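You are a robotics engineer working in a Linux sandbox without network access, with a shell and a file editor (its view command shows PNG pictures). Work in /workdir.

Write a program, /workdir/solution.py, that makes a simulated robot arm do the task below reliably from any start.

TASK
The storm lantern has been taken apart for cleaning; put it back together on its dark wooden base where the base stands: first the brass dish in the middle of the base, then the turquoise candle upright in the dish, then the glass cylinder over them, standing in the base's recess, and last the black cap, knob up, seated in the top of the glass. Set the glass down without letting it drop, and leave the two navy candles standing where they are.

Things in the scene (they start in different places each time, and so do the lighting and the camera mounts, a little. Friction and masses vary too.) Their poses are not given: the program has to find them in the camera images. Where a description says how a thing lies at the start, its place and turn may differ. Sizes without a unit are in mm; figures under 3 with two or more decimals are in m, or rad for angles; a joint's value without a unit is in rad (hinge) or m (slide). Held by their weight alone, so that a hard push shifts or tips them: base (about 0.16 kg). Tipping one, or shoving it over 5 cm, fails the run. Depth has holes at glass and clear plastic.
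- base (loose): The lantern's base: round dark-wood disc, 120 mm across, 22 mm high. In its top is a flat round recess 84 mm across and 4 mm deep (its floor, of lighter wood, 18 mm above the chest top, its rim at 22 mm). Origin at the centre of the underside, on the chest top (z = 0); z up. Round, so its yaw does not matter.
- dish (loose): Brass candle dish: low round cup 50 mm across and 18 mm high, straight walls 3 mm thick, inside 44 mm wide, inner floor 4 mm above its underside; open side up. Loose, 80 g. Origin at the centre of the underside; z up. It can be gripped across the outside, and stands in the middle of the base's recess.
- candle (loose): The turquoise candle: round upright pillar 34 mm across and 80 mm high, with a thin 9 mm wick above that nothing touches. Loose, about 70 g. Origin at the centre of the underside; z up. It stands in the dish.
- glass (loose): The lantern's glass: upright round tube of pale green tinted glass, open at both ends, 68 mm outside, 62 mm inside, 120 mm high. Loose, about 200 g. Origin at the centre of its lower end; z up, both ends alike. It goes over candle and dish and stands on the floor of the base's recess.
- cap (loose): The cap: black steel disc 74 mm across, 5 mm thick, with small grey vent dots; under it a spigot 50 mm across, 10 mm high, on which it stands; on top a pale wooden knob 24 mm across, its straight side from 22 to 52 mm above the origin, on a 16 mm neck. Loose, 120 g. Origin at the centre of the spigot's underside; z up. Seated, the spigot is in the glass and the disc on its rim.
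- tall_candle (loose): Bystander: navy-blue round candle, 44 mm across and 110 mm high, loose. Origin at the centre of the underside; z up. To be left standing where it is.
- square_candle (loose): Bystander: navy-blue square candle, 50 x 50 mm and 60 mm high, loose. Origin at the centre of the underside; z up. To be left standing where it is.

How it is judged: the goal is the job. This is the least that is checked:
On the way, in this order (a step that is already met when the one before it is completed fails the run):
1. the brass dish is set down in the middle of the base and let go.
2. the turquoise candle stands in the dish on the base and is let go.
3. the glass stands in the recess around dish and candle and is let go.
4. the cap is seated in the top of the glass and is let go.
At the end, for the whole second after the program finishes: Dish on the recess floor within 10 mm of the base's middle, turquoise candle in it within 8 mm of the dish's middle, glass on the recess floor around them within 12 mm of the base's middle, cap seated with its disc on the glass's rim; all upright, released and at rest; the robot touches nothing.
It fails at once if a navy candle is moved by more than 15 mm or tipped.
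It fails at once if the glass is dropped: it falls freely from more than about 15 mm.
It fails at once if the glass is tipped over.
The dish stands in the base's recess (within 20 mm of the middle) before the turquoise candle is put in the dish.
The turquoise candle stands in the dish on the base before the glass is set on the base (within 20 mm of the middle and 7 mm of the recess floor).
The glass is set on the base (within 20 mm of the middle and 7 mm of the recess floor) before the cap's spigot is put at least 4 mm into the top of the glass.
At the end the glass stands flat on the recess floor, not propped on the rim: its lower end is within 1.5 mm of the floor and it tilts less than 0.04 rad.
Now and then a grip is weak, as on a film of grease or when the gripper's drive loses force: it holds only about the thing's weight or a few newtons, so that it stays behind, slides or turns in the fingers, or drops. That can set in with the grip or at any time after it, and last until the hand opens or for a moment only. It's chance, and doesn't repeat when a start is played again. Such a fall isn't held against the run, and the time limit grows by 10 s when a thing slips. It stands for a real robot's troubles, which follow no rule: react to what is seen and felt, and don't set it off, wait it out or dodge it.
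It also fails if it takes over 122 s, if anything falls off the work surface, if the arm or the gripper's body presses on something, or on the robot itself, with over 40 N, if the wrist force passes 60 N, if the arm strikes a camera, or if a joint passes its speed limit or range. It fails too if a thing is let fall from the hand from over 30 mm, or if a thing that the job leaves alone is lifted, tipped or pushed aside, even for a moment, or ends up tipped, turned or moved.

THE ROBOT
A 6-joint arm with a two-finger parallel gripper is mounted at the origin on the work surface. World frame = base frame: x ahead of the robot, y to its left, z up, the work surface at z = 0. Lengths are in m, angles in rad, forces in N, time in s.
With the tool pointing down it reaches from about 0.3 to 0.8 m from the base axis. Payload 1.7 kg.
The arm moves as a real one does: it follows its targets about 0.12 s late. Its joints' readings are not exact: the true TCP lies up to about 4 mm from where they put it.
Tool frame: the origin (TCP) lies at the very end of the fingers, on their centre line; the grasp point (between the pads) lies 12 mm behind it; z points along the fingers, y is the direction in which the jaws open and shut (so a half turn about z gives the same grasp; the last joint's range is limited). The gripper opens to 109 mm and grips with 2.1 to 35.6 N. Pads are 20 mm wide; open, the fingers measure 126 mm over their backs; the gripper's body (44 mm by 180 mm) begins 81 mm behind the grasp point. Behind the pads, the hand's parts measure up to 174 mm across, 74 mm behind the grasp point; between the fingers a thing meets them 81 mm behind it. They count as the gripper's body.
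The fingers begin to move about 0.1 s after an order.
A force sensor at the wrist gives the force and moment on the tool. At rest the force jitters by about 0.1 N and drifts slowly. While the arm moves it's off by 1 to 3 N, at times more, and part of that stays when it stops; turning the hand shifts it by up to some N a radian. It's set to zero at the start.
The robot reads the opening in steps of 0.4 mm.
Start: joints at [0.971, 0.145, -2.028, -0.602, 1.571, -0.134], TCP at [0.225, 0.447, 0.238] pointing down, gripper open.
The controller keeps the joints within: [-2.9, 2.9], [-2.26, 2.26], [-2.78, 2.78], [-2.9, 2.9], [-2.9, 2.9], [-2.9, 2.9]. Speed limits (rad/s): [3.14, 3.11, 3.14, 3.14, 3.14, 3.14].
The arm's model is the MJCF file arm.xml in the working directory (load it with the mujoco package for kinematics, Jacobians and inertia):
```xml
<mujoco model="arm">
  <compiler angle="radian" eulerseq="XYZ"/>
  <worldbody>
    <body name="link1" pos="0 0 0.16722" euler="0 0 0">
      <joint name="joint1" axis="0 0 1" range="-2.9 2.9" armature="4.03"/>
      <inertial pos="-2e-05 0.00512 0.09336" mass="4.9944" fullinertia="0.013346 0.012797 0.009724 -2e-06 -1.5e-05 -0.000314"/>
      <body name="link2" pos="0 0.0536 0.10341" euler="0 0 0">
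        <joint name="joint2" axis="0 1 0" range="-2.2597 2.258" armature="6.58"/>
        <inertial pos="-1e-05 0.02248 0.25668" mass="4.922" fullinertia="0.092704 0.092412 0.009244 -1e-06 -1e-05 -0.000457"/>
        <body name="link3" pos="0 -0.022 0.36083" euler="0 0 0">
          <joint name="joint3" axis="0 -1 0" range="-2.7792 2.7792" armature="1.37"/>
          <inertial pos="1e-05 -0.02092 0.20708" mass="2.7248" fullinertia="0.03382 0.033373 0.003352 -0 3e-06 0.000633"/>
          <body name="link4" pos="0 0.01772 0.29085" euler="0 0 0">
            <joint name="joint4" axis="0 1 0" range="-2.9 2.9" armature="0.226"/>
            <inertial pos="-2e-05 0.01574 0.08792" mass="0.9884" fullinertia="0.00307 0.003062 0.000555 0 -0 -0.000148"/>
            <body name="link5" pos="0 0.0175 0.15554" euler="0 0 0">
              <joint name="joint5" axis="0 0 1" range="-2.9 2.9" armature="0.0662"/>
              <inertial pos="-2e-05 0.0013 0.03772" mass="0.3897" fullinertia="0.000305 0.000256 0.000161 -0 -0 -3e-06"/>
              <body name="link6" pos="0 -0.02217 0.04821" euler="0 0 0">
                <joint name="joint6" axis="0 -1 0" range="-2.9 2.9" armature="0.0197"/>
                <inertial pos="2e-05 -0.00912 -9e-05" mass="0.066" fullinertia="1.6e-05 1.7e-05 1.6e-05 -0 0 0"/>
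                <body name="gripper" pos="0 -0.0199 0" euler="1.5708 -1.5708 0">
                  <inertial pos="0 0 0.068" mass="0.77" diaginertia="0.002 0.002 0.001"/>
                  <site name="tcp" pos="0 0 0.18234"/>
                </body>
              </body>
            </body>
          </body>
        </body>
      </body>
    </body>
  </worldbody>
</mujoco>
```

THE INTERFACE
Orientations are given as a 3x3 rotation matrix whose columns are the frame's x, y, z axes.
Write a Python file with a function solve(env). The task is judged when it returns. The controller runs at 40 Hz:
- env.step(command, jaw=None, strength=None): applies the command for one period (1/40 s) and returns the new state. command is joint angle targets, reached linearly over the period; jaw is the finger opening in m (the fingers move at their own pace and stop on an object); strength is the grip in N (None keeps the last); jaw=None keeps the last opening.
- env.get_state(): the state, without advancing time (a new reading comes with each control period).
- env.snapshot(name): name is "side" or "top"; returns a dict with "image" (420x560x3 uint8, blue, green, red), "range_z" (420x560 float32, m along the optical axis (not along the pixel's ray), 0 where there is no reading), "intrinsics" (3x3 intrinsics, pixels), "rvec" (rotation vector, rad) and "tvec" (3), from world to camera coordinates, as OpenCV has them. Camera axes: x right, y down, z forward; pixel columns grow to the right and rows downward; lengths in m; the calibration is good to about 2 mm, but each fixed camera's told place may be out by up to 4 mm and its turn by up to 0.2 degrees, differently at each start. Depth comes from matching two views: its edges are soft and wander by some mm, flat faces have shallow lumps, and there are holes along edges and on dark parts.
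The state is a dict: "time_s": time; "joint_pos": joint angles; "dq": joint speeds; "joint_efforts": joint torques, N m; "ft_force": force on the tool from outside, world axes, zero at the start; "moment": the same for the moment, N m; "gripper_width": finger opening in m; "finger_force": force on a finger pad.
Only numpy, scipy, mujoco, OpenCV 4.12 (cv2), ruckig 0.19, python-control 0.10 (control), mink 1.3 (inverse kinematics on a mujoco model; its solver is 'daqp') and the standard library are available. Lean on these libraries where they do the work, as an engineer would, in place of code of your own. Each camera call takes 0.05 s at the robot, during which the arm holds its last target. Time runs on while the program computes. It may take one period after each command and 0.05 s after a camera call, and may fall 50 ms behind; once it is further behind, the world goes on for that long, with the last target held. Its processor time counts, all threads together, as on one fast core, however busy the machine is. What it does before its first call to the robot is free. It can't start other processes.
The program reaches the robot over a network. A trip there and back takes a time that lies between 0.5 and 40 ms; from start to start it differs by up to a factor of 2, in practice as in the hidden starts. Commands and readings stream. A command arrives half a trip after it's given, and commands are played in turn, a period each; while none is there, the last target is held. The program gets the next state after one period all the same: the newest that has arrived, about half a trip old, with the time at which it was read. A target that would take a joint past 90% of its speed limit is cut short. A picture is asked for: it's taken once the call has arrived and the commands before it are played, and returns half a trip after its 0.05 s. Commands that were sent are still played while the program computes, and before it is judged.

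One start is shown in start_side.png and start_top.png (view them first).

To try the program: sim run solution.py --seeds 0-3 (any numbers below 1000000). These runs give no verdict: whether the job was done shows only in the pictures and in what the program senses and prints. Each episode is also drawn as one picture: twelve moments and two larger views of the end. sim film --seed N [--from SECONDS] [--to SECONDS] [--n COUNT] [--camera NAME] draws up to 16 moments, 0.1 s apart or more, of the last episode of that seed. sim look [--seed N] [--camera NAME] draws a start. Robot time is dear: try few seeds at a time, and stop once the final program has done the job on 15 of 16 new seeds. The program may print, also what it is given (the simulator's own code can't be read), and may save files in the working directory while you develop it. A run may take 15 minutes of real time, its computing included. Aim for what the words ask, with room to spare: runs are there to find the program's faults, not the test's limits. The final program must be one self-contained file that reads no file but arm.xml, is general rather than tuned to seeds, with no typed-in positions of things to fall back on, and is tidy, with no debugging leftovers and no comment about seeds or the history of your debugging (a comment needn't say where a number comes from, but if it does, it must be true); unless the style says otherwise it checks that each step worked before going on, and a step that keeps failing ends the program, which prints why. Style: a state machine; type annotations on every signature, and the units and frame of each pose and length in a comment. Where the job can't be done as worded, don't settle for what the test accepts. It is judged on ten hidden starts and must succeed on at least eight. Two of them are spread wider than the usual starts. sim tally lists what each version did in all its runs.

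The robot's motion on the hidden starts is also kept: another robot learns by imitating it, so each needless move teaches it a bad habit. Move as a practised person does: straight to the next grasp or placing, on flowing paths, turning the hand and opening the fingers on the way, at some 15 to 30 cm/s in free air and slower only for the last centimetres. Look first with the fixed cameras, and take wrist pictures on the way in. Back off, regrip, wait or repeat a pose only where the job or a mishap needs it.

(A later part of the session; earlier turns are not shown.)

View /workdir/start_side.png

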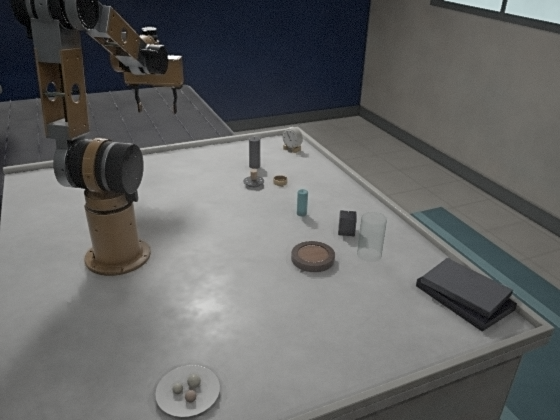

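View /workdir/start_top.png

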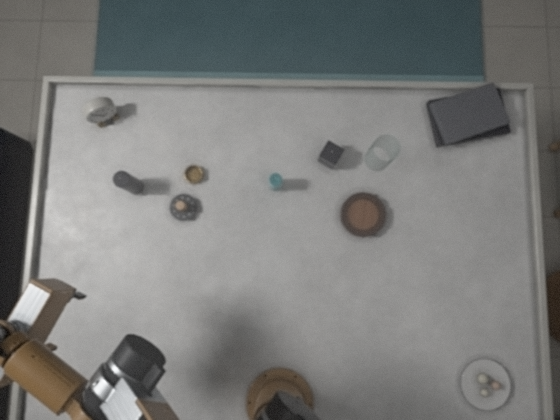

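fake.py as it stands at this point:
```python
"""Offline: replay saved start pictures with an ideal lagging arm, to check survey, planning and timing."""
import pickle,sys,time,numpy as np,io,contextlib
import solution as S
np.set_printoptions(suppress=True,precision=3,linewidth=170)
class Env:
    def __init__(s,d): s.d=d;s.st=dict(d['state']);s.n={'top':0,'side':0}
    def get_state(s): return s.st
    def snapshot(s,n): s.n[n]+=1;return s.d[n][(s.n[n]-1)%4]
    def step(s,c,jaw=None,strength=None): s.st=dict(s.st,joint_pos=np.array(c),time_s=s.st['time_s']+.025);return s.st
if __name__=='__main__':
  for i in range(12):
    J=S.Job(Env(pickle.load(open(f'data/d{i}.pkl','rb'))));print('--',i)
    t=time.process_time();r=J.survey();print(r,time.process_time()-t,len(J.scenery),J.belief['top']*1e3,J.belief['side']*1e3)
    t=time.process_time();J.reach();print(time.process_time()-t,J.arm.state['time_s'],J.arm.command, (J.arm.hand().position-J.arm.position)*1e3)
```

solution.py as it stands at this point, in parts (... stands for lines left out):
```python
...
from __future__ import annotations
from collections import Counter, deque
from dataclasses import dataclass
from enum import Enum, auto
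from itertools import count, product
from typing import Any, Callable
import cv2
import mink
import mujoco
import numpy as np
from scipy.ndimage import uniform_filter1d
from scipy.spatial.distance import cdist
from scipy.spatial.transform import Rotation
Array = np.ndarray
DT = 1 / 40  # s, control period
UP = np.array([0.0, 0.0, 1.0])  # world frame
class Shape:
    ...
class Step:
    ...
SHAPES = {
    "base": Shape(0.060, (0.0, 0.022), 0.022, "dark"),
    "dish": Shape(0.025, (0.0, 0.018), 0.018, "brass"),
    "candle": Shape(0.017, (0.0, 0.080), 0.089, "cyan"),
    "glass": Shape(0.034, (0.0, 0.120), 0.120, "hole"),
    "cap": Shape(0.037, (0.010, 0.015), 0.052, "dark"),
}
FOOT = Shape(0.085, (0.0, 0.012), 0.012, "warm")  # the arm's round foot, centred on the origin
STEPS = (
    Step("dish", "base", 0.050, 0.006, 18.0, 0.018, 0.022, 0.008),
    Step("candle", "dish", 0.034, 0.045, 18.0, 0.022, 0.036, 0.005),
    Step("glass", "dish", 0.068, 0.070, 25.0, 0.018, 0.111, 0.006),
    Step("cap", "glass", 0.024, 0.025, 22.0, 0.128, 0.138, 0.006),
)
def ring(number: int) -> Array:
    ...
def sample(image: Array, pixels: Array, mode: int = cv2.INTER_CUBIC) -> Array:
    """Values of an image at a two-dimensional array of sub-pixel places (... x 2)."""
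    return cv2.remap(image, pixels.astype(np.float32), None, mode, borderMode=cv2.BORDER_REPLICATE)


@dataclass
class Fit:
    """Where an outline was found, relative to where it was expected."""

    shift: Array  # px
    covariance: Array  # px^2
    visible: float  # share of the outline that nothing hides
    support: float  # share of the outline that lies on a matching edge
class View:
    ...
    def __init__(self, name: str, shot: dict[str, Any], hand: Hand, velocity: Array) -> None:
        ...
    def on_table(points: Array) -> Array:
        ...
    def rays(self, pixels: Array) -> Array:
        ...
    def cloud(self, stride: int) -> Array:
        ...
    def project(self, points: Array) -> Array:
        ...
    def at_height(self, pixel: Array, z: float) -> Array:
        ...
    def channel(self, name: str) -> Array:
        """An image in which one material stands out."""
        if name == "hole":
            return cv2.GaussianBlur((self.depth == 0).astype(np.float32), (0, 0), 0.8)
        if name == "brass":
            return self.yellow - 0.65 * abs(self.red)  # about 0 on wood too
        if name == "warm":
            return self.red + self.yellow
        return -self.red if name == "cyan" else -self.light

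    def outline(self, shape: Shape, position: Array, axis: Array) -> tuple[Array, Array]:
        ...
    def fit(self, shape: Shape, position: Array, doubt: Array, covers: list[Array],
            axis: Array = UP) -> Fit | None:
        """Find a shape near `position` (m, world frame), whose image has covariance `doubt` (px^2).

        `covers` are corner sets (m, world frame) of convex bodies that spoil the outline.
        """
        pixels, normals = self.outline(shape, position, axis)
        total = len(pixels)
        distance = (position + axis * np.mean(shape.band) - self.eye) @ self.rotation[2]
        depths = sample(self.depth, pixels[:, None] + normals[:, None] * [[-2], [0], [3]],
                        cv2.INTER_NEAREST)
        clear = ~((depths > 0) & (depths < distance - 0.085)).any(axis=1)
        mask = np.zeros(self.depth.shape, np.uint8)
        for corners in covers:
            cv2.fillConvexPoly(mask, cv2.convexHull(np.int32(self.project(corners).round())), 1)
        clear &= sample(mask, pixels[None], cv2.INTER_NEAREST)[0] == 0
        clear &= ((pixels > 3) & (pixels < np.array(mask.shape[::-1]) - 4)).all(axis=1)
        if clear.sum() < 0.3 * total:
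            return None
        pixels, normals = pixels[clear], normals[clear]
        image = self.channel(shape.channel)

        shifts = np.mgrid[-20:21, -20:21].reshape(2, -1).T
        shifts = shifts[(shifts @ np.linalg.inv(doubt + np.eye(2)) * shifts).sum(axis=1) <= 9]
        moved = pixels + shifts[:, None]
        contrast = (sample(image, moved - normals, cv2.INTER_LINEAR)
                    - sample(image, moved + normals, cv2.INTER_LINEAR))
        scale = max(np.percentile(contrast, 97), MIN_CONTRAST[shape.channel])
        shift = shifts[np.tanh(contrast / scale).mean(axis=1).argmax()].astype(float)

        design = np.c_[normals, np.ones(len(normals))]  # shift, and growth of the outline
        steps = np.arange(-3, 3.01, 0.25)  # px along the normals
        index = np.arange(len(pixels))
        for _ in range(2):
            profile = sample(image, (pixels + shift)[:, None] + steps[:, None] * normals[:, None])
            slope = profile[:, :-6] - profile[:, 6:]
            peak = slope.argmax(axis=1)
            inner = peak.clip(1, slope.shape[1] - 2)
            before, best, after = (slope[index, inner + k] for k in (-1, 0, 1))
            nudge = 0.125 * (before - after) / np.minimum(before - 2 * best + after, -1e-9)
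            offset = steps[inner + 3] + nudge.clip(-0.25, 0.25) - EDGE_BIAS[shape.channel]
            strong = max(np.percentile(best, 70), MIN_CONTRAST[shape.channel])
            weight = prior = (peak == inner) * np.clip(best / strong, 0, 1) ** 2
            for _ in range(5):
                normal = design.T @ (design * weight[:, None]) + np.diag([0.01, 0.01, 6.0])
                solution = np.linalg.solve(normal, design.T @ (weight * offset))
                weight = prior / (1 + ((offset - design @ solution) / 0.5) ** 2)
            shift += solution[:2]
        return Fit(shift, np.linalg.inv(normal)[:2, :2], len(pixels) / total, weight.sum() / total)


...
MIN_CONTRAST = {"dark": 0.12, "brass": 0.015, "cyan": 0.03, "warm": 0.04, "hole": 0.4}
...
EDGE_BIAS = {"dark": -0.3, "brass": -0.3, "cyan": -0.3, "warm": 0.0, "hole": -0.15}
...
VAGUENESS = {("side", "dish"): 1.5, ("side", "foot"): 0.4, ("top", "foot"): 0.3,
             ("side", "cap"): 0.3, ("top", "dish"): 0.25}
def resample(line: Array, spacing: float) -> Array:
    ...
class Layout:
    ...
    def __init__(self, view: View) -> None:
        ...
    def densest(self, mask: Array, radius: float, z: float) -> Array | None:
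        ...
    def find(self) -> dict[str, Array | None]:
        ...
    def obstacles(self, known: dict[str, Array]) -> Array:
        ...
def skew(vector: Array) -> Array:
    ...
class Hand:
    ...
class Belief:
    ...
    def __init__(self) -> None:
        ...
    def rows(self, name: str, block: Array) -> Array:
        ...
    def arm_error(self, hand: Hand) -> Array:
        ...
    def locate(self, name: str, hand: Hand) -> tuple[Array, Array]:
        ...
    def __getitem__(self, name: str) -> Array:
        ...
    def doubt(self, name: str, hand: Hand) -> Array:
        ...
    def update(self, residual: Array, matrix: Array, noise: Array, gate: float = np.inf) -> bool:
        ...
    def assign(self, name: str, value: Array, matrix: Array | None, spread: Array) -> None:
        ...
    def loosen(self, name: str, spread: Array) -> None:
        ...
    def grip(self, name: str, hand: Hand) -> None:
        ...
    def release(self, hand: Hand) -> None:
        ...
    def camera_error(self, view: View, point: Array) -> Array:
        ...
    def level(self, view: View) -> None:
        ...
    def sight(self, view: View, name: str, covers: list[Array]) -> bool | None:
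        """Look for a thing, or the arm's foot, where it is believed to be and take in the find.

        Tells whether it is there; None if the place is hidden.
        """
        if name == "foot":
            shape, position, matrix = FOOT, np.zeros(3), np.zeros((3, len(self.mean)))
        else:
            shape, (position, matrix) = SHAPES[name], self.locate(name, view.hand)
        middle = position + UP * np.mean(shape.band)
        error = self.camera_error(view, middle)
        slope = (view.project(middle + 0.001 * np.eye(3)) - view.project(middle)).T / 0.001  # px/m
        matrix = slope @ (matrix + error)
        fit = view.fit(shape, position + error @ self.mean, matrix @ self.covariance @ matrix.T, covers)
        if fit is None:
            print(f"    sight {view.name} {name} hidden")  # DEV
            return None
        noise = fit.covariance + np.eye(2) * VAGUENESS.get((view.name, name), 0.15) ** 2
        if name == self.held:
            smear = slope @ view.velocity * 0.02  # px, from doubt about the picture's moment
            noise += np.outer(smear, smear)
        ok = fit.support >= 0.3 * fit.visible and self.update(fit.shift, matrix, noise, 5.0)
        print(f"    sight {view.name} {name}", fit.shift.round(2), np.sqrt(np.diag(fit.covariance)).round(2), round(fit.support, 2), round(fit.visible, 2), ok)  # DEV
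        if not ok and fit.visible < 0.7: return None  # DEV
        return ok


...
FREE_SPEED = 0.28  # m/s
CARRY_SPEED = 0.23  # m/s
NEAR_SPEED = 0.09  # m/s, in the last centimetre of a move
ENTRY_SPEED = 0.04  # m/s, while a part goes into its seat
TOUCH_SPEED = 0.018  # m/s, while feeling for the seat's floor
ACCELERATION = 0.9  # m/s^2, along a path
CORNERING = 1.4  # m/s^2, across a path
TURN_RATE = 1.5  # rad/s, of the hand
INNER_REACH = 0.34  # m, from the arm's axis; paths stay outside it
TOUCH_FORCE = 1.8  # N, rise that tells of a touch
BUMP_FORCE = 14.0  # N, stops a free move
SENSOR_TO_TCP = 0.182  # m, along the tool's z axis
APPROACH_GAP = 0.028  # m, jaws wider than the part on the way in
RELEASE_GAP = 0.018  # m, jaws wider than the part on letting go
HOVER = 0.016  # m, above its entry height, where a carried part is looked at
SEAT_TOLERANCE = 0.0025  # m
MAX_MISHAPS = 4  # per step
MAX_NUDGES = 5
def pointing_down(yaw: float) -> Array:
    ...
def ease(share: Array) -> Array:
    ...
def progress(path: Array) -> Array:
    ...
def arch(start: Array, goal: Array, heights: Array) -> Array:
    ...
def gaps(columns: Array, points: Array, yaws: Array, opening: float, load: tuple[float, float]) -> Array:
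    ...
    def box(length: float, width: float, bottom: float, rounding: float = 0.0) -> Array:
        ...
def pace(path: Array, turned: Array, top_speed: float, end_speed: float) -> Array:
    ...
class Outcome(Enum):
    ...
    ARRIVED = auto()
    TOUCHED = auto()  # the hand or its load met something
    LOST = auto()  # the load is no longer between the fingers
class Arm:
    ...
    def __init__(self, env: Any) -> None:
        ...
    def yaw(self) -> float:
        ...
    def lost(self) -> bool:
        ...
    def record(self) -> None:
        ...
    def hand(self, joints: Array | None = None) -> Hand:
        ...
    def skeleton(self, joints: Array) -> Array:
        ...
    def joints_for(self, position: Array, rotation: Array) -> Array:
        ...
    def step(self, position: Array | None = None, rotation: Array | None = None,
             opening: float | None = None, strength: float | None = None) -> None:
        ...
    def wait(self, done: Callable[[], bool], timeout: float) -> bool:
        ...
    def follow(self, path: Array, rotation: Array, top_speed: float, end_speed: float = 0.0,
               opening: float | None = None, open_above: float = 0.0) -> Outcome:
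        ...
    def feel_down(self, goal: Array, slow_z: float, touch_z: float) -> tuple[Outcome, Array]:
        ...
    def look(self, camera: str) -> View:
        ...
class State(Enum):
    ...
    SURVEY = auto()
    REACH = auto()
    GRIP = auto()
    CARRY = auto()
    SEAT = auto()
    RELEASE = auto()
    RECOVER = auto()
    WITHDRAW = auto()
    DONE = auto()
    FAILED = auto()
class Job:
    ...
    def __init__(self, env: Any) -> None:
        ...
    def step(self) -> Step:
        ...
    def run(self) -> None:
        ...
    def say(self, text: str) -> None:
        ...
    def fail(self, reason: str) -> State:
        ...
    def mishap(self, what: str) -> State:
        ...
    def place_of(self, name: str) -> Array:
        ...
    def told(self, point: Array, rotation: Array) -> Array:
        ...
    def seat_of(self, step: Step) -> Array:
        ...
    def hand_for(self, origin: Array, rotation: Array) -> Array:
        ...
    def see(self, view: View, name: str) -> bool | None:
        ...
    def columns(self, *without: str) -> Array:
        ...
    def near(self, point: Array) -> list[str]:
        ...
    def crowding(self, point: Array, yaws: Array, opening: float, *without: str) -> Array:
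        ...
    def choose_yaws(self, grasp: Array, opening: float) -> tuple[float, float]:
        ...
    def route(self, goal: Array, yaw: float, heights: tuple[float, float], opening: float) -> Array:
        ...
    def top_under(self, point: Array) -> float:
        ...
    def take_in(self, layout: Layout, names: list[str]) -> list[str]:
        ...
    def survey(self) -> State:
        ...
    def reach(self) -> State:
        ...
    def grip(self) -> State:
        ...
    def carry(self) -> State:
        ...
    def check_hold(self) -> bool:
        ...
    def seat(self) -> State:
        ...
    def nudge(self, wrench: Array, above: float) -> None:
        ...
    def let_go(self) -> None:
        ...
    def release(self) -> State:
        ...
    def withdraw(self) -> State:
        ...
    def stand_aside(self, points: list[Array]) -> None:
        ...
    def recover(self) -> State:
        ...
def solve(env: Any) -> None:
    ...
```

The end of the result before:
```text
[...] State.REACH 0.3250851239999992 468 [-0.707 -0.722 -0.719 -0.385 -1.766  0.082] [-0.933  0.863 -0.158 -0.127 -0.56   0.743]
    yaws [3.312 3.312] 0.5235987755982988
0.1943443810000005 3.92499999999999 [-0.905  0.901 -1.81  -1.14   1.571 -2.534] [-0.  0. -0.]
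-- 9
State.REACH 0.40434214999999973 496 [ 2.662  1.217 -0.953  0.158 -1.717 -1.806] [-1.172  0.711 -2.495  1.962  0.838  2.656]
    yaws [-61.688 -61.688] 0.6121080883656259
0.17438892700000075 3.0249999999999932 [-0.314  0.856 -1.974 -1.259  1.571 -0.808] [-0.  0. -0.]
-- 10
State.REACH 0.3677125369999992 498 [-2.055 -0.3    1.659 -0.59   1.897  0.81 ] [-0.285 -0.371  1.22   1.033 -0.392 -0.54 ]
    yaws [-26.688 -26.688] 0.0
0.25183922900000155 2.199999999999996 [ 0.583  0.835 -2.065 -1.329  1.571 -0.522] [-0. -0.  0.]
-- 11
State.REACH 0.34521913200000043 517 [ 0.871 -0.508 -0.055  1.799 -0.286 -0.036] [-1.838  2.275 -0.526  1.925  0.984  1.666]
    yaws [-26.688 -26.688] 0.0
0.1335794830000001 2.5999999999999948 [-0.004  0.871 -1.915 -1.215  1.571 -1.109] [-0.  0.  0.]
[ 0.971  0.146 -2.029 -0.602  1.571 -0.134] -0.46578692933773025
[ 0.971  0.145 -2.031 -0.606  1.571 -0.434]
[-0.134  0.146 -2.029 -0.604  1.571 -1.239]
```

```bash
cd /workdir; python - <<'E'
s=open('solution.py').read()
s=s.replace('''        if name == "brass":
            return self.yellow - 0.65 * abs(self.red)  # about 0 on wood too
        if name == "warm":
            return self.red + self.yellow
        return -self.red if name == "cyan" else -self.light
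''','''        if name == "dark":
            return -self.light
        shade = cv2.GaussianBlur(self.light, (0, 0), P[0]) * P[1] + (1 - P[1])  # as blurred as the colours are
        if name == "brass":
            return (self.yellow - P[2] * abs(self.red)) / shade  # about 0 on wood too
        return (-self.red if name == "cyan" else self.red + self.yellow) / shade
''').replace("def ring(","P=[2,.85,.65]\ndef ring(")
s=s.replace('''len(pixels) / total, weight.sum() / total)''','''len(pixels) / total, matching.mean())''')
s=s.replace('''        return Fit(shift''','''        matching = (abs(offset - design @ solution) < 1.25) & (best > MIN_CONTRAST[shape.channel] / 2)
        self.growth=solution[2]  # DEV
        return Fit(shift''').replace("support: float  # share of the outline that lies","support: float  # share of the visible outline that lies").replace("fit.support >= 0.3 * fit.visible","fit.support >= 0.5")
open('solution.py','w').write(s)
E
cat > ex.py <<'E'
from fake import *
from solution import *
Js=[]
for i in range(12):
    J=S.Job(Env(pickle.load(open(f'data/d{i}.pkl','rb'))))
    with contextlib.redirect_stdout(io.StringIO()): J.survey()
    Js.append((J,J.arm.look('top'),J.arm.look('side')))
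def meas(J,v,n,off=0):
    p=J.belief[n]+off;sh=SHAPES[n];m=p+UP*np.mean(sh.band);e=J.belief.camera_error(v,m)@J.belief.mean
    f=v.fit(sh,p+e,np.eye(2),[])
    if f is None: return np.full(4,np.nan)
    return np.r_[(v.at_height(v.project(m+e)+f.shift,(m+e)[2])-m-e)[:2]*1e3,f.support,v.growth]
for P in ([2,0,.65],[1.5,.87,.65],[2.3,.87,.65],[2.3,.87,0],[2.3,.6,.65],[2.3,1,.65],[3,.87,.65]):
    S.P[:]=P
    for n in('dish','candle'):
        A=np.array([[meas(J,v,n) for v in(t,s)] for J,t,s in Js]);d=A[:,0,:2]-A[:,1,:2]
        print(P,n,'diff',np.nanmean(d,0),np.nanstd(d,0),'sup',np.nanmin(A[...,2],0),'grow',np.nanmean(A[...,3],0))
S.P[:]=[2.3,.87,.65]
for n in SHAPES:
    A=np.array([[meas(J,v,n) for v in(t,s)] for J,t,s in Js]);N=np.array([[meas(J,v,n,np.array(o)) for v in(t,s)] for J,t,s in Js for o in([.03,0,0],[0,-.04,0],[-.1,0,0])])
    print(n,'pos',np.sort(A[...,2],0)[:3].T.ravel(),'neg',-np.sort(-N[...,2],0)[:3].T.ravel(),'grow',np.nanmean(A[...,3],0))
E
python ex.py
```

```text
[2, 0, 0.65] dish diff [-0.084 -0.78 ] [1.808 2.269] sup [0.621 0.652] grow [-0.326 -0.094]
[2, 0, 0.65] candle diff [ 0.397 -0.837] [1.052 1.414] sup [0.841 0.859] grow [-0.445 -0.353]
[1.5, 0.87, 0.65] dish diff [-0.682  0.018] [3.512 1.915] sup [0.803 0.711] grow [-0.613 -0.399]
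[1.5, 0.87, 0.65] candle diff [-0.526 -0.784] [1.027 1.81 ] sup [0.729 0.939] grow [-0.592 -0.852]
[2.3, 0.87, 0.65] dish diff [-0.684 -1.128] [2.91  1.975] sup [0.759 0.706] grow [-0.601 -0.31 ]
[2.3, 0.87, 0.65] candle diff [-0.49  -0.943] [1.276 1.89 ] sup [0.729 0.924] grow [-0.583 -0.795]
[2.3, 0.87, 0] dish diff [ 0.398 -0.525] [0.67  1.394] sup [0.932 0.854] grow [-0.665 -0.509]
[2.3, 0.87, 0] candle diff [-0.49  -0.943] [1.276 1.89 ] sup [0.729 0.924] grow [-0.583 -0.795]
[2.3, 0.6, 0.65] dish diff [-0.599 -1.121] [2.874 2.206] sup [0.767 0.638] grow [-0.502 -0.242]
[2.3, 0.6, 0.65] candle diff [-0.144 -1.064] [1.057 1.256] sup [0.8   0.887] grow [-0.539 -0.646]
[2.3, 1, 0.65] dish diff [-0.998 -1.148] [3.205 1.989] sup [0.741 0.686] grow [-0.621 -0.341]
[2.3, 1, 0.65] candle diff [-0.873 -1.05 ] [1.173 1.973] sup [0.708 0.938] grow [-0.587 -0.891]
[3, 0.87, 0.65] dish diff [-0.629 -1.57 ] [2.984 2.139] sup [0.724 0.638] grow [-0.581 -0.268]
[3, 0.87, 0.65] candle diff [-0.476 -1.015] [1.295 1.491] sup [0.729 0.926] grow [-0.562 -0.73 ]
base pos [0.837 0.878 0.879 0.865 0.868 0.873] neg [0.65  0.606 0.603 1.    1.    1.   ] grow [-0.049 -0.105]
dish pos [0.759 0.803 0.847 0.706 0.711 0.745] neg [0.836 0.793 0.75  1.    0.978 0.905] grow [-0.601 -0.31 ]
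candle pos [0.729 0.769 0.85  0.924 0.938 0.987] neg [0.869 0.847 0.794 1.    0.986 0.984] grow [-0.583 -0.795]
glass pos [1.   1.   1.   0.81 0.98 1.  ] neg [0.859 0.664 0.387 1.    1.    1.   ] grow [ 0.01 -0.  ]
cap pos [0.81  0.824 0.929 0.761 0.828 0.836] neg [0.718 0.702 0.488 0.863 0.787 0.769] grow [0.013 0.103]
```

```bash
cd /workdir; python - <<'E'
s=open('solution.py').read()
s=s.replace("P=[2,.85,.65]\n","").replace('''        shade = cv2.GaussianBlur(self.light, (0, 0), P[0]) * P[1] + (1 - P[1])  # as blurred as the colours are
        if name == "brass":
            return (self.yellow - P[2] * abs(self.red)) / shade  # about 0 on wood too
        return (-self.red if name == "cyan" else self.red + self.yellow) / shade
''','''        shade = 0.8 * cv2.GaussianBlur(self.light, (0, 0), 2.3) + 0.2  # as blurred as the colours are
        return {"yellow": self.yellow, "cyan": -self.red, "warm": self.red + self.yellow}[name] / shade
''').replace('"brass"','"yellow"').replace('EDGE_BIAS = {"dark": -0.3, "yellow": -0.3, "cyan": -0.3, "warm": 0.0,','EDGE_BIAS = {"dark": -0.35, "yellow": -0.9, "cyan": -1.0, "warm": -0.3,').replace('"yellow": 0.015','"yellow": 0.03')
open('solution.py','w').write(s)
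s=open('ex.py').read()
s=s.replace("for P in ([2,0,.65],[1.5,.87,.65],[2.3,.87,.65],[2.3,.87,0],[2.3,.6,.65],[2.3,1,.65],[3,.87,.65]):","for P in [0]:").replace("    S.P[:]=P\n","").replace("S.P[:]=[2.3,.87,.65]\n","").replace("('dish','candle')","SHAPES").replace("([.03,0,0],[0,-.04,0],[-.1,0,0])","([.05,0,0],[-.1,0,0])")
s+='''
for J,t,s in Js:
    J.belief.sight(t,'foot',[]);print(t.growth)
    J.belief.sight(s,'foot',[]);print(s.growth)
'''
open('ex.py','w').write(s)
E
python ex.py; cat > run.sh <<'E'
#!/bin/bash
cat solution.py dev_tail.py > dev.py; sim run dev.py --seeds $1 > out_$1.txt 2>&1
E
chmod +x run.sh; ./run.sh 2-5; cat out_2-5.txt
```

```text
seed 2: ran (32.08 s, 0.16 s of it while the program computed)
  peaks (forces smoothed over 0.04 s; joint_speed as a share of its limit): {'wrist_N': 9.09, 'joint_speed': 0.28}
  printed:
    0.00 SURVEY dish
        sight top foot [-0.14 -0.1 ] [0.17 0.3 ] 0.98 0.57 True
        sight side foot [ 2.05 -1.35] [0.25 0.27] 0.84 0.85 True
        sight top base [-0.38 -0.61] [0.24 0.16] 0.86 1.0 True
        sight top dish [ 1.11 -0.64] [0.24 0.26] 0.97 1.0 True
        sight top candle [ 0.5  -0.18] [0.35 0.41] 0.79 1.0 True
        sight top glass [1.94 0.06] [0.17 0.13] 1.0 1.0 True
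        sight top cap [-0.39 -1.56] [0.23 0.19] 1.0 1.0 True
        sight side base [-1.14  0.13] [0.22 0.18] 0.85 1.0 True
        sight side dish [-0.83 -0.4 ] [0.26 0.21] 0.98 1.0 True
        sight side candle [-0.39 -0.24] [0.17 0.3 ] 1.0 1.0 True
        sight side glass [-0.06  0.13] [0.15 0.3 ] 0.83 1.0 True
        sight side cap [-0.11  0.07] [0.25 0.26] 0.89 1.0 True
    0.11 REACH dish
        yaws [-26.6883 -26.6883] 0.0
    3.63 GRIP dish
        grip 0.049476 18.003966265675615 [ 0.6082 -0.2324  1.571 ]
        sight side dish [-0.04 -0.2 ] [0.69 0.24] 1.0 0.55 True
    4.03 CARRY dish
        sight side dish [-0.05  0.21] [0.97 0.32] 1.0 0.57 True
        hold [-0.0639 -0.0007  7.6249] arm [-0.0235  0.0032 -0.0175] [ 0.0021  0.0011 -0.1043]
    7.21 SEAT dish
        seat TOUCHED above -0.1 doubt 1.9 [-1.5234 -0.7335 10.5257 -0.1698  0.418   0.0039] [ 0.6315  0.275  -0.1198]
    8.11 RELEASE dish
        sight side dish [-0.61 -0.06] [0.62 0.28] 0.77 0.83 True
    [  8.34 s] the dish is set down, 0.6 mm from the middle of the base
    8.34 REACH candle
        yaws [-26.6883 -26.6883] 0.0
        sight top dish [-1.97 -0.57] [0.34 0.32] 0.62 1.0 True
    10.67 GRIP candle
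        grip 0.033117 18.001523862394606 [0.5949 0.1154 1.2036]
        sight side candle [-0.35 -0.05] [0.26 0.32] 1.0 0.56 True
    11.07 CARRY candle
        sight side candle [-0.07  0.9 ] [0.38 0.42] 0.94 0.51 True
        hold [-0.4998 -0.0467 47.9769] arm [-0.1276  0.3688  0.397 ] [ 0.0162  0.0111 -0.0803]
    13.47 SEAT candle
        seat TOUCHED above -1.3 doubt 1.5 [-2.3714  0.1127  9.1746 -0.0944  0.447  -0.0015] [ 0.5171  0.2307 -1.2745]
    14.59 RELEASE candle
        sight side candle [-0.26 -2.05] [0.23 0.45] 0.94 0.77 True
    [ 14.82 s] the candle is set down, 1.4 mm from the middle of the dish
    14.82 REACH glass
        yaws [-26.6883 -26.6883] 0.0
        sight top candle [0.24 0.55] [0.28 0.26] 0.93 1.0 True
    16.55 GRIP glass
        grip 0.068628 25.001082438175217 [0.1953 0.7612 1.517 ]
        sight side glass [-0.07  0.07] [0.33 0.42] 0.67 0.52 True
    16.95 CARRY glass
        sight side glass [-0.15 -0.07] [0.19 0.39] 0.68 0.64 True
        hold [-0.9744 -0.0385 71.3634] arm [-0.3659  0.8758  0.8263] [-0.0085 -0.0034 -0.1138]
    18.68 SEAT glass
        seat TOUCHED above -0.1 doubt 1.7 [-1.2611 -0.6265  7.7797 -0.1076  0.2997  0.002 ] [ 0.6427  0.2408 -0.1461]
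    20.38 RELEASE glass
        sight side glass [0.13 0.2 ] [0.18 0.18] 0.88 0.82 True
    [ 20.61 s] the glass is set down, 1.6 mm from the middle of the dish
    20.61 REACH cap
        yaws [-26.6883 -26.6883] 0.0
        sight top glass [-0.28 -0.08] [0.16 0.14] 1.0 1.0 True
    23.48 GRIP cap
        grip 0.023541 21.999078691005707 [ 0.0226 -1.2748  1.1624]
        sight side cap [0.18 0.13] [0.29 0.41] 0.86 0.66 True
    23.89 CARRY cap
        sight side cap [-1.23  1.11] [0.73 0.49] 0.69 0.67 True
        hold [ 0.6049 -0.0218 27.2101] arm [-0.3523  0.9912  0.9526] [-0.0124 -0.0054 -0.1185]
    26.87 SEAT cap
        seat TOUCHED above -1.3 doubt 1.7 [-0.9304  0.0448  5.1189 -0.035   0.1728  0.0002] [ 0.7811  0.2582 -1.2679]
    27.94 RELEASE cap
        sight side cap [0.04 1.06] [0.46 0.46] 0.85 0.65 True
    [ 28.17 s] the cap is set down, 0.6 mm from the middle of the glass
    28.17 WITHDRAW cap
        sight side candle [ 0.06 -1.89] [0.19 0.43] 0.84 1.0 True
        sight side glass [ 0.06 -3.32] [0.15 0.41] 0.68 1.0 False
    [ 28.98 s] the glass is not in its place
    28.98 RECOVER cap
    [ 30.73 s] giving up: cannot find the cap standing
    LOG logs/1799216316986940056.pkl
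seed 3: ran (43.44 s, 0.17 s of it while the program computed)
  peaks (forces smoothed over 0.04 s; joint_speed as a share of its limit): {'wrist_N': 8.75, 'joint_speed': 0.27}
  printed:
    0.00 SURVEY dish
        sight top foot [ 0.26 -0.02] [0.16 0.27] 0.99 0.59 True
        sight side foot [ 0.47 -0.33] [0.25 0.27] 0.82 0.86 True
        sight top base [-0.05 -0.23] [0.23 0.16] 0.89 1.0 True
        sight top dish [ 0.44 -0.09] [0.29 0.25] 1.0 1.0 True
        sight top candle [-0.15 -0.01] [0.36 0.28] 0.98 1.0 True
        sight top glass [-0.38 -0.14] [0.15 0.16] 1.0 1.0 True
        sight top cap [0.71 0.01] [0.21 0.18] 0.97 1.0 True
        sight side base [-0.58  0.4 ] [0.2  0.14] 0.99 1.0 True
        sight side dish [-0.18 -0.16] [0.28 0.21] 0.98 1.0 True
        sight side candle [-0.12  0.34] [0.19 0.38] 1.0 1.0 True
        sight side glass [0.34 0.07] [0.12 0.19] 1.0 1.0 True
        sight side cap [-0.32 -0.12] [0.22 0.24] 0.91 1.0 True
    0.11 REACH dish
        yaws [-26.6881 -26.6881] 0.0
    4.02 GRIP dish
        grip 0.048678 18.00008171238005 [ 0.2149 -0.7453  1.5227]
        sight side dish [-0.76 -0.1 ] [0.48 0.23] 1.0 0.59 True
    4.44 CARRY dish
        sight side dish [-0.37  0.01] [0.54 0.26] 0.97 0.66 True
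        hold [ 0.5646 -0.0125  7.3535] arm [-0.2061  0.0675 -0.1417] [-0.0057  0.0016 -0.1113]
    6.74 SEAT dish
        seat TOUCHED above -0.2 doubt 1.9 [-1.4071  0.3117  9.3129  0.0414  0.2283 -0.0017] [ 0.0106 -0.0027 -0.1722]
    7.62 RELEASE dish
        sight side dish [-0.81 -0.02] [0.33 0.25] 0.96 1.0 True
    [  7.88 s] the dish is set down, 0.2 mm from the middle of the base
    7.88 REACH candle
        yaws [-26.6881 -26.6881] 0.36812603316017206
        sight top dish [0.72 0.35] [0.31 0.28] 0.71 1.0 True
    10.68 GRIP candle
        grip 0.033117 17.970145235740347 [0.1768 0.791  1.2723]
        sight side candle [-0.33 -0.03] [0.3  0.43] 1.0 0.59 True
    11.10 CARRY candle
        sight side candle [-0.15  1.65] [0.29 0.43] 0.84 0.59 True
        hold [-1.4795 -0.0472 48.367 ] arm [-0.4582  0.5834 -0.2721] [ 0.0003 -0.0002 -0.0951]
    14.36 SEAT candle
        seat TOUCHED above -0.0 doubt 1.6 [-1.5915  0.786   9.2847  0.1295  0.4534  0.004 ] [ 0.5174 -0.1987 -0.0435]
    15.41 RELEASE candle
        sight side candle [ 0.11 -2.61] [0.19 0.4 ] 0.9 1.0 False
    [ 15.63 s] the candle did not stay in its seat
    15.63 RECOVER candle
        sight top candle [-0.26 -0.72] [0.31 0.38] 0.78 1.0 True
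    17.49 REACH candle
        yaws [-26.6881 -26.6881] 0.0
        sight top dish hidden
    19.24 GRIP candle
        grip 0.033117 17.999867275357246 [ 0.0566  0.1232 -0.0006]
        sight side candle [-0.38 -6.5 ] [0.32 0.83] 0.88 0.6 False
    19.67 CARRY candle
        sight side candle [ 0.29 -7.11] [0.27 0.35] 0.95 0.59 False
        hold [-0.1368  0.     44.999 ] arm [-0.4627  0.5879 -0.2789] [-0.015   0.0008 -0.0898]
    20.52 SEAT candle
        seat ARRIVED above -6.6 doubt 2.0 [0. 0. 0. 0. 0. 0.] [ 0.0089 -0.0757 -6.6434]
    21.98 RELEASE candle
        sight side candle [ 0.22 -2.71] [0.23 0.4 ] 0.91 0.79 False
    [ 22.20 s] the candle did not stay in its seat
    22.20 RECOVER candle
        sight top candle [-0.58 -0.94] [0.28 0.37] 0.92 1.0 True
    24.11 REACH candle
        yaws [-26.6881 -26.6881] 0.0
        sight top dish hidden
    25.86 GRIP candle
        grip 0.033117 17.998748905956745 [0.0743 0.099  0.0051]
        sight side candle [-0.17 -6.08] [0.31 0.71] 0.93 0.6 False
    26.28 CARRY candle
        sight side candle [ 0.18 -7.14] [0.25 0.34] 0.98 0.59 False
        hold [-0.1228  0.     45.0047] arm [-0.4684  0.5901 -0.2853] [-0.0144 -0.0001 -0.0878]
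    27.14 SEAT candle
        seat ARRIVED above -6.6 doubt 2.0 [0. 0. 0. 0. 0. 0.] [-0.0004 -0.0686 -6.6323]
    28.59 RELEASE candle
        sight side candle [ 0.24 -2.84] [0.25 0.41] 0.9 0.79 False
    [ 28.82 s] the candle did not stay in its seat
    28.82 RECOVER candle
        sight top candle [ 0.39 -1.  ] [0.29 0.31] 0.92 1.0 True
    30.75 REACH candle
        yaws [-26.6881 -26.6881] 0.0
        sight top dish hidden
    32.50 GRIP candle
        grip 0.033117 17.99893571063876 [0.0842 0.1153 0.0082]
        sight side candle [-0.5  -6.52] [0.32 0.8 ] 0.93 0.6 False
    32.92 CARRY candle
        sight side candle [ 0.26 -7.01] [0.25 0.34] 0.95 0.59 False
        hold [-0.1414  0.     45.0078] arm [-0.4813  0.6005 -0.2968] [-0.015  -0.0001 -0.0889]
    33.78 SEAT candle
        seat ARRIVED above -6.6 doubt 2.0 [0. 0. 0. 0. 0. 0.] [ 0.007  -0.0893 -6.6127]
    35.23 RELEASE candle
        sight side candle [ 0.25 -2.98] [0.24 0.42] 0.86 0.79 False
    [ 35.46 s] the candle did not stay in its seat
    35.46 RECOVER candle
        sight top candle [ 0.31 -0.81] [0.27 0.32] 0.98 1.0 True
    37.37 REACH candle
        yaws [-26.6881 -26.6881] 0.0
        sight top dish hidden
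    39.12 GRIP candle
        grip 0.033117 18.000297993421555 [0.0953 0.0953 0.0407]
        sight side candle [-0.45 -6.43] [0.3  0.81] 0.91 0.6 False
    39.54 CARRY candle
        sight side candle [ 0.2  -6.98] [0.25 0.36] 0.95 0.59 False
        hold [-0.1306  0.     45.0402] arm [-0.4918  0.6088 -0.306 ] [-0.0154  0.0003 -0.0885]
    40.40 SEAT candle
        seat ARRIVED above -6.6 doubt 2.0 [0. 0. 0. 0. 0. 0.] [ 0.0072 -0.0793 -6.6393]
    41.85 RELEASE candle
        sight side candle [ 0.3  -2.82] [0.25 0.41] 0.9 0.79 False
    [ 42.08 s] giving up: the candle did not stay in its seat, and the candle step keeps failing
    LOG logs/1799216340889165406.pkl
seed 4: ran (33.24 s, 0.16 s of it while the program computed)
  peaks (forces smoothed over 0.04 s; joint_speed as a share of its limit): {'wrist_N': 10.95, 'joint_speed': 0.33}
  printed:
    0.00 SURVEY dish
        sight top foot [-0.7   0.21] [0.16 0.29] 1.0 0.57 True
        sight side foot [-0.48  0.27] [0.24 0.25] 0.87 0.81 True
        sight top base [-0.7   0.01] [0.22 0.15] 0.9 1.0 True
        sight top dish [ 0.67 -1.07] [0.25 0.3 ] 1.0 1.0 True
        sight top candle [ 2.23 -1.84] [0.26 0.24] 1.0 1.0 True
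        sight top glass [-1.85 -0.31] [0.17 0.14] 1.0 1.0 True
        sight top cap [-0.21 -0.93] [0.29 0.2 ] 0.82 1.0 True
        sight side base [-0.24 -0.15] [0.22 0.17] 0.89 1.0 True
        sight side dish [-0.2  -0.22] [0.29 0.28] 1.0 1.0 True
        sight side candle [ 0.56 -0.01] [0.19 0.31] 0.98 1.0 True
        sight side glass [0.65 0.44] [0.12 0.16] 1.0 1.0 True
        sight side cap [-0.04  0.39] [0.39 0.25] 0.78 1.0 True
    0.11 REACH dish
        yaws [-26.6881 -26.6881] 0.0
    3.39 GRIP dish
        grip 0.048678 18.000081181526184 [ 0.4677 -1.0872  1.4783]
        sight side dish [-0.25 -0.03] [0.75 0.36] 1.0 0.6 True
    3.82 CARRY dish
        sight side dish [-0.32 -1.03] [0.7  0.33] 0.96 0.57 True
        hold [ 0.8272 -0.0053  7.0065] arm [-0.0766 -0.0035 -0.0601] [-0.0325  0.0242 -0.0986]
    6.44 SEAT dish
        seat TOUCHED above 0.1 doubt 2.0 [-2.1771 -1.5204 12.1269 -0.2831  0.4743  0.0053] [0.0617 0.0173 0.1465]
    7.32 RELEASE dish
        sight side dish [ 0.29 -1.08] [0.49 0.33] 0.92 0.9 True
    [  7.58 s] the dish is set down, 0.3 mm from the middle of the base
    7.58 REACH candle
        yaws [23.3119 23.3119] 1.0388660565472019
        sight top dish [-0.19  0.1 ] [0.33 0.26] 0.81 1.0 True
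    11.10 GRIP candle
        grip 0.033117 17.975206612609327 [ 0.6552 -0.3257  1.6275]
        sight side candle [ 0.36 -0.57] [0.29 0.5 ] 0.92 0.48 True
    11.51 CARRY candle
        sight side candle [ 0.56 -0.35] [0.34 0.87] 0.74 0.48 True
        hold [-0.072   0.0802 46.3896] arm [0.3017 0.4744 0.0998] [-0.0072 -0.0038 -0.1132]
    15.56 SEAT candle
        seat TOUCHED above -0.0 doubt 1.9 [-1.4488 -1.337   9.8255 -0.2577  0.4187 -0.0034] [ 0.5882  0.3595 -0.0093]
    16.68 RELEASE candle
        sight side candle [-0.43 -3.16] [0.35 0.47] 0.91 0.53 False
    [ 16.91 s] the candle is set down, 0.8 mm from the middle of the dish
    16.91 REACH glass
        yaws [18.3119 18.3119] 0.08726646259971649
        sight top candle [-0.01  0.38] [0.33 0.24] 0.92 1.0 True
    20.22 GRIP glass
        grip 0.067431 25.0014679862943 [ 0.5062 -0.1739  1.1797]
        sight side glass [0.19 0.06] [0.16 0.24] 1.0 0.54 True
    20.62 CARRY glass
        sight side glass [-0.49 -0.18] [0.22 0.35] 0.82 0.58 True
        hold [ 0.7229 -0.0278 71.2101] arm [0.0161 0.6437 0.36  ] [ 0.0015  0.0073 -0.0945]
    24.04 SEAT glass
        seat TOUCHED above 0.1 doubt 1.5 [-1.0646 -0.414   7.8231 -0.1024  0.1732  0.0102] [0.6165 0.3643 0.0935]
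    25.72 RELEASE glass
        sight side glass [-0.16  0.08] [0.19 0.22] 0.97 0.64 True
    [ 25.95 s] the glass is set down, 0.7 mm from the middle of the dish
    25.95 REACH cap
        yaws [18.3119 18.3119] 0.0
        sight top glass [-0.09  0.03] [0.45 0.25] 0.89 0.55 True
    27.75 GRIP cap
        grip 0.023541 21.999511420726776 [0.0894 0.405  1.1096]
        sight side cap [-0.25  0.75] [0.43 0.49] 0.67 0.65 True
    28.15 CARRY cap
        sight side cap [0.22 2.61] [0.89 0.47] 0.67 0.69 True
        hold [-0.7135 -0.0461 29.1283] arm [-0.1066  0.7325  0.4541] [-0.0093 -0.0056 -0.112 ]
    30.01 SEAT cap
        seat TOUCHED above 1.8 doubt 1.7 [-0.7673 -0.3659  5.9064 -0.1029  0.1347 -0.0021] [0.6348 0.3861 1.7963]
    30.86 RELEASE cap
        sight side cap [-0.46  0.73] [0.56 0.47] 0.71 0.81 True
    [ 31.08 s] the cap is set down, 0.7 mm from the middle of the glass
    31.08 WITHDRAW cap
        sight side candle [-0.88 -2.38] [0.26 0.6 ] 0.94 1.0 True
        sight side glass [-0.   -0.02] [0.14 0.31] 0.77 1.0 True
        sight side cap [-0.22  0.76] [0.47 0.44] 0.65 1.0 True
    [ 31.89 s] the lantern is assembled
    {'base': array([0., 0., 0.]), 'dish': array([-0.2809,  0.4144, 17.9959]), 'candle': array([-0.1817,  1.105 , 22.1724]), 'glass': array([ 0.4954,  0.6364, 17.9972]), 'cap': array([  0.816 ,   1.0196, 127.8625])} [0.3912 0.3099 0.    ]
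    LOG logs/1799216308330141950.pkl
seed 5: ran (40.73 s, 0.16 s of it while the program computed)
  peaks (forces smoothed over 0.04 s; joint_speed as a share of its limit): {'wrist_N': 7.34, 'joint_speed': 0.37}
  printed:
    0.00 SURVEY dish
        sight top foot [-0.03 -0.16] [0.15 0.28] 0.98 0.59 True
        sight side foot [-0.95  0.27] [0.19 0.2 ] 0.91 0.75 True
        sight top base [-1.58 -1.08] [0.16 0.17] 0.93 1.0 True
        sight top dish [0.25 0.05] [0.25 0.23] 1.0 1.0 True
        sight top candle [ 2.15 -1.94] [0.27 0.26] 0.98 1.0 True
        sight top glass [-0.56  0.07] [0.17 0.17] 1.0 1.0 True
        sight top cap [ 0.64 -0.5 ] [0.23 0.21] 0.98 1.0 True
        sight side base [-0.52  0.17] [0.23 0.21] 0.9 0.83 True
        sight side dish [ 0.84 -0.16] [0.26 0.22] 1.0 1.0 True
        sight side candle [ 0.54 -0.08] [0.17 0.29] 1.0 1.0 True
        sight side glass [0.25 0.29] [0.13 0.18] 1.0 1.0 True
        sight side cap [-0.08  0.43] [0.31 0.24] 0.85 1.0 True
    0.11 REACH dish
        yaws [-51.6872 -51.6872] 0.45705770271670315
    3.67 GRIP dish
        grip 0.049875 18.00212336659854 [ 0.7509 -0.193   1.6185]
        sight side dish [-0.53 -0.3 ] [0.65 0.25] 1.0 0.49 True
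    4.08 CARRY dish
        sight side dish hidden
        hold [-0.4879 -0.0064  7.5436] arm [-0.0983 -0.0083 -0.0928] [-0.      0.0004 -0.1003]
    8.78 SEAT dish
        seat TOUCHED above 0.1 doubt 2.1 [-1.2396 -1.5785  9.6833 -0.2651  0.2699  0.0002] [0.1287 0.1168 0.0712]
    9.66 RELEASE dish
        sight side dish [-1.8  -0.67] [1.04 0.53] 1.0 0.31 True
    [  9.88 s] the dish is set down, 0.5 mm from the middle of the base
    9.88 REACH candle
        yaws [-141.6872 -141.6872] 1.999837441118814
        sight top dish [-1.28  0.02] [0.29 0.31] 0.68 1.0 True
    14.13 GRIP candle
        grip 0.033117 17.9829871840775 [ 0.657  -0.3234  1.5461]
        sight side candle [ 0.4 -0.8] [0.27 0.48] 1.0 0.44 True
    14.57 CARRY candle
        sight side candle [0.06 0.46] [0.32 0.53] 1.0 0.44 True
        hold [-0.5049 -0.0463 48.062 ] arm [-0.372   1.4633  0.7525] [ 0.0158  0.0183 -0.07  ]
    19.52 SEAT candle
        seat TOUCHED above -0.8 doubt 1.6 [-1.5836 -1.8125  8.0366 -0.288   0.288   0.0062] [ 0.4226  0.4161 -0.805 ]
    20.64 RELEASE candle
        sight side candle [-0.14 -1.94] [0.36 0.83] 1.0 0.3 True
    [ 20.88 s] the candle is set down, 1.2 mm from the middle of the dish
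    20.88 REACH glass
        yaws [-141.6872 -141.6872] 0.0
        sight top candle [0.91 0.14] [0.33 0.21] 0.94 1.0 True
    23.93 GRIP glass
        grip 0.068628 25.000918136938708 [0.7386 0.1582 1.3389]
        sight side glass [ 0.08 -0.07] [0.18 0.32] 0.98 0.49 True
    24.32 CARRY glass
        sight side glass [-0.03  0.77] [0.23 0.51] 0.63 0.51 True
        hold [ 0.1013 -0.0054 71.8638] arm [-0.7055  1.1685  0.3008] [ 0.0005  0.0008 -0.0951]
    27.81 SEAT glass
        seat TOUCHED above 2.6 doubt 1.7 [-1.1525 -0.7053  5.6796 -0.0762  0.0793  0.0064] [0.4723 0.4678 2.558 ]
        sight side glass [0.07 0.67] [0.24 0.51] 0.95 0.39 True
        hold [ 0.1304 -0.0002 73.3388] arm [-0.7228  1.1803  0.202 ] [ 0.0087  0.0085 -0.0013]
    29.41 RELEASE glass
        sight side glass [-0.02  0.16] [0.24 0.45] 0.95 0.4 True
    [ 29.64 s] the glass is set down, 1.1 mm from the middle of the dish
    29.64 REACH cap
        yaws [-141.6872 -141.6872] 0.0
        sight top glass [0.61 0.03] [0.17 0.12] 1.0 1.0 True
    32.27 GRIP cap
        grip 0.023541 22.000147104263306 [0.297  0.4728 1.1612]
        sight side cap [-0.34  0.75] [0.35 0.31] 0.82 0.74 True
    32.67 CARRY cap
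        sight side cap [-0.91  1.66] [0.73 0.47] 0.76 0.69 True
        hold [ 0.1455  0.0752 28.226 ] arm [-1.0633  0.9601 -0.0889] [-0.0136  0.0502 -0.0796]
    35.27 SEAT cap
        seat TOUCHED above -2.5 doubt 1.6 [-0.8874 -1.0699  4.7873 -0.0946  0.0996  0.0057] [ 0.2495  0.2421 -2.4697]
    36.35 RELEASE cap
        sight side cap [0.61 0.61] [0.73 0.49] 0.73 0.69 True
    [ 36.58 s] the cap is set down, 0.5 mm from the middle of the glass
    36.58 WITHDRAW cap
        sight side candle [-0.18 -0.59] [0.24 0.72] 0.88 0.83 True
        sight side glass [0.7  6.09] [0.19 0.41] 0.69 0.86 False
    [ 37.38 s] the glass is not in its place
    37.38 RECOVER cap
    [ 39.36 s] giving up: cannot find the cap standing
    LOG logs/1799216326061710281.pkl
seed 2 drawn, picture: /workdir/pics/film_17_2.png
seed 3 drawn, picture: /workdir/pics/film_17_3.png
seed 4 drawn, picture: /workdir/pics/film_17_4.png
seed 5 drawn, picture: /workdir/pics/film_17_5.png
4 run
  File "/workdir/ex.py", line 14
    for n inSHAPES:
          ^^^^^^^^
SyntaxError: invalid syntax
```

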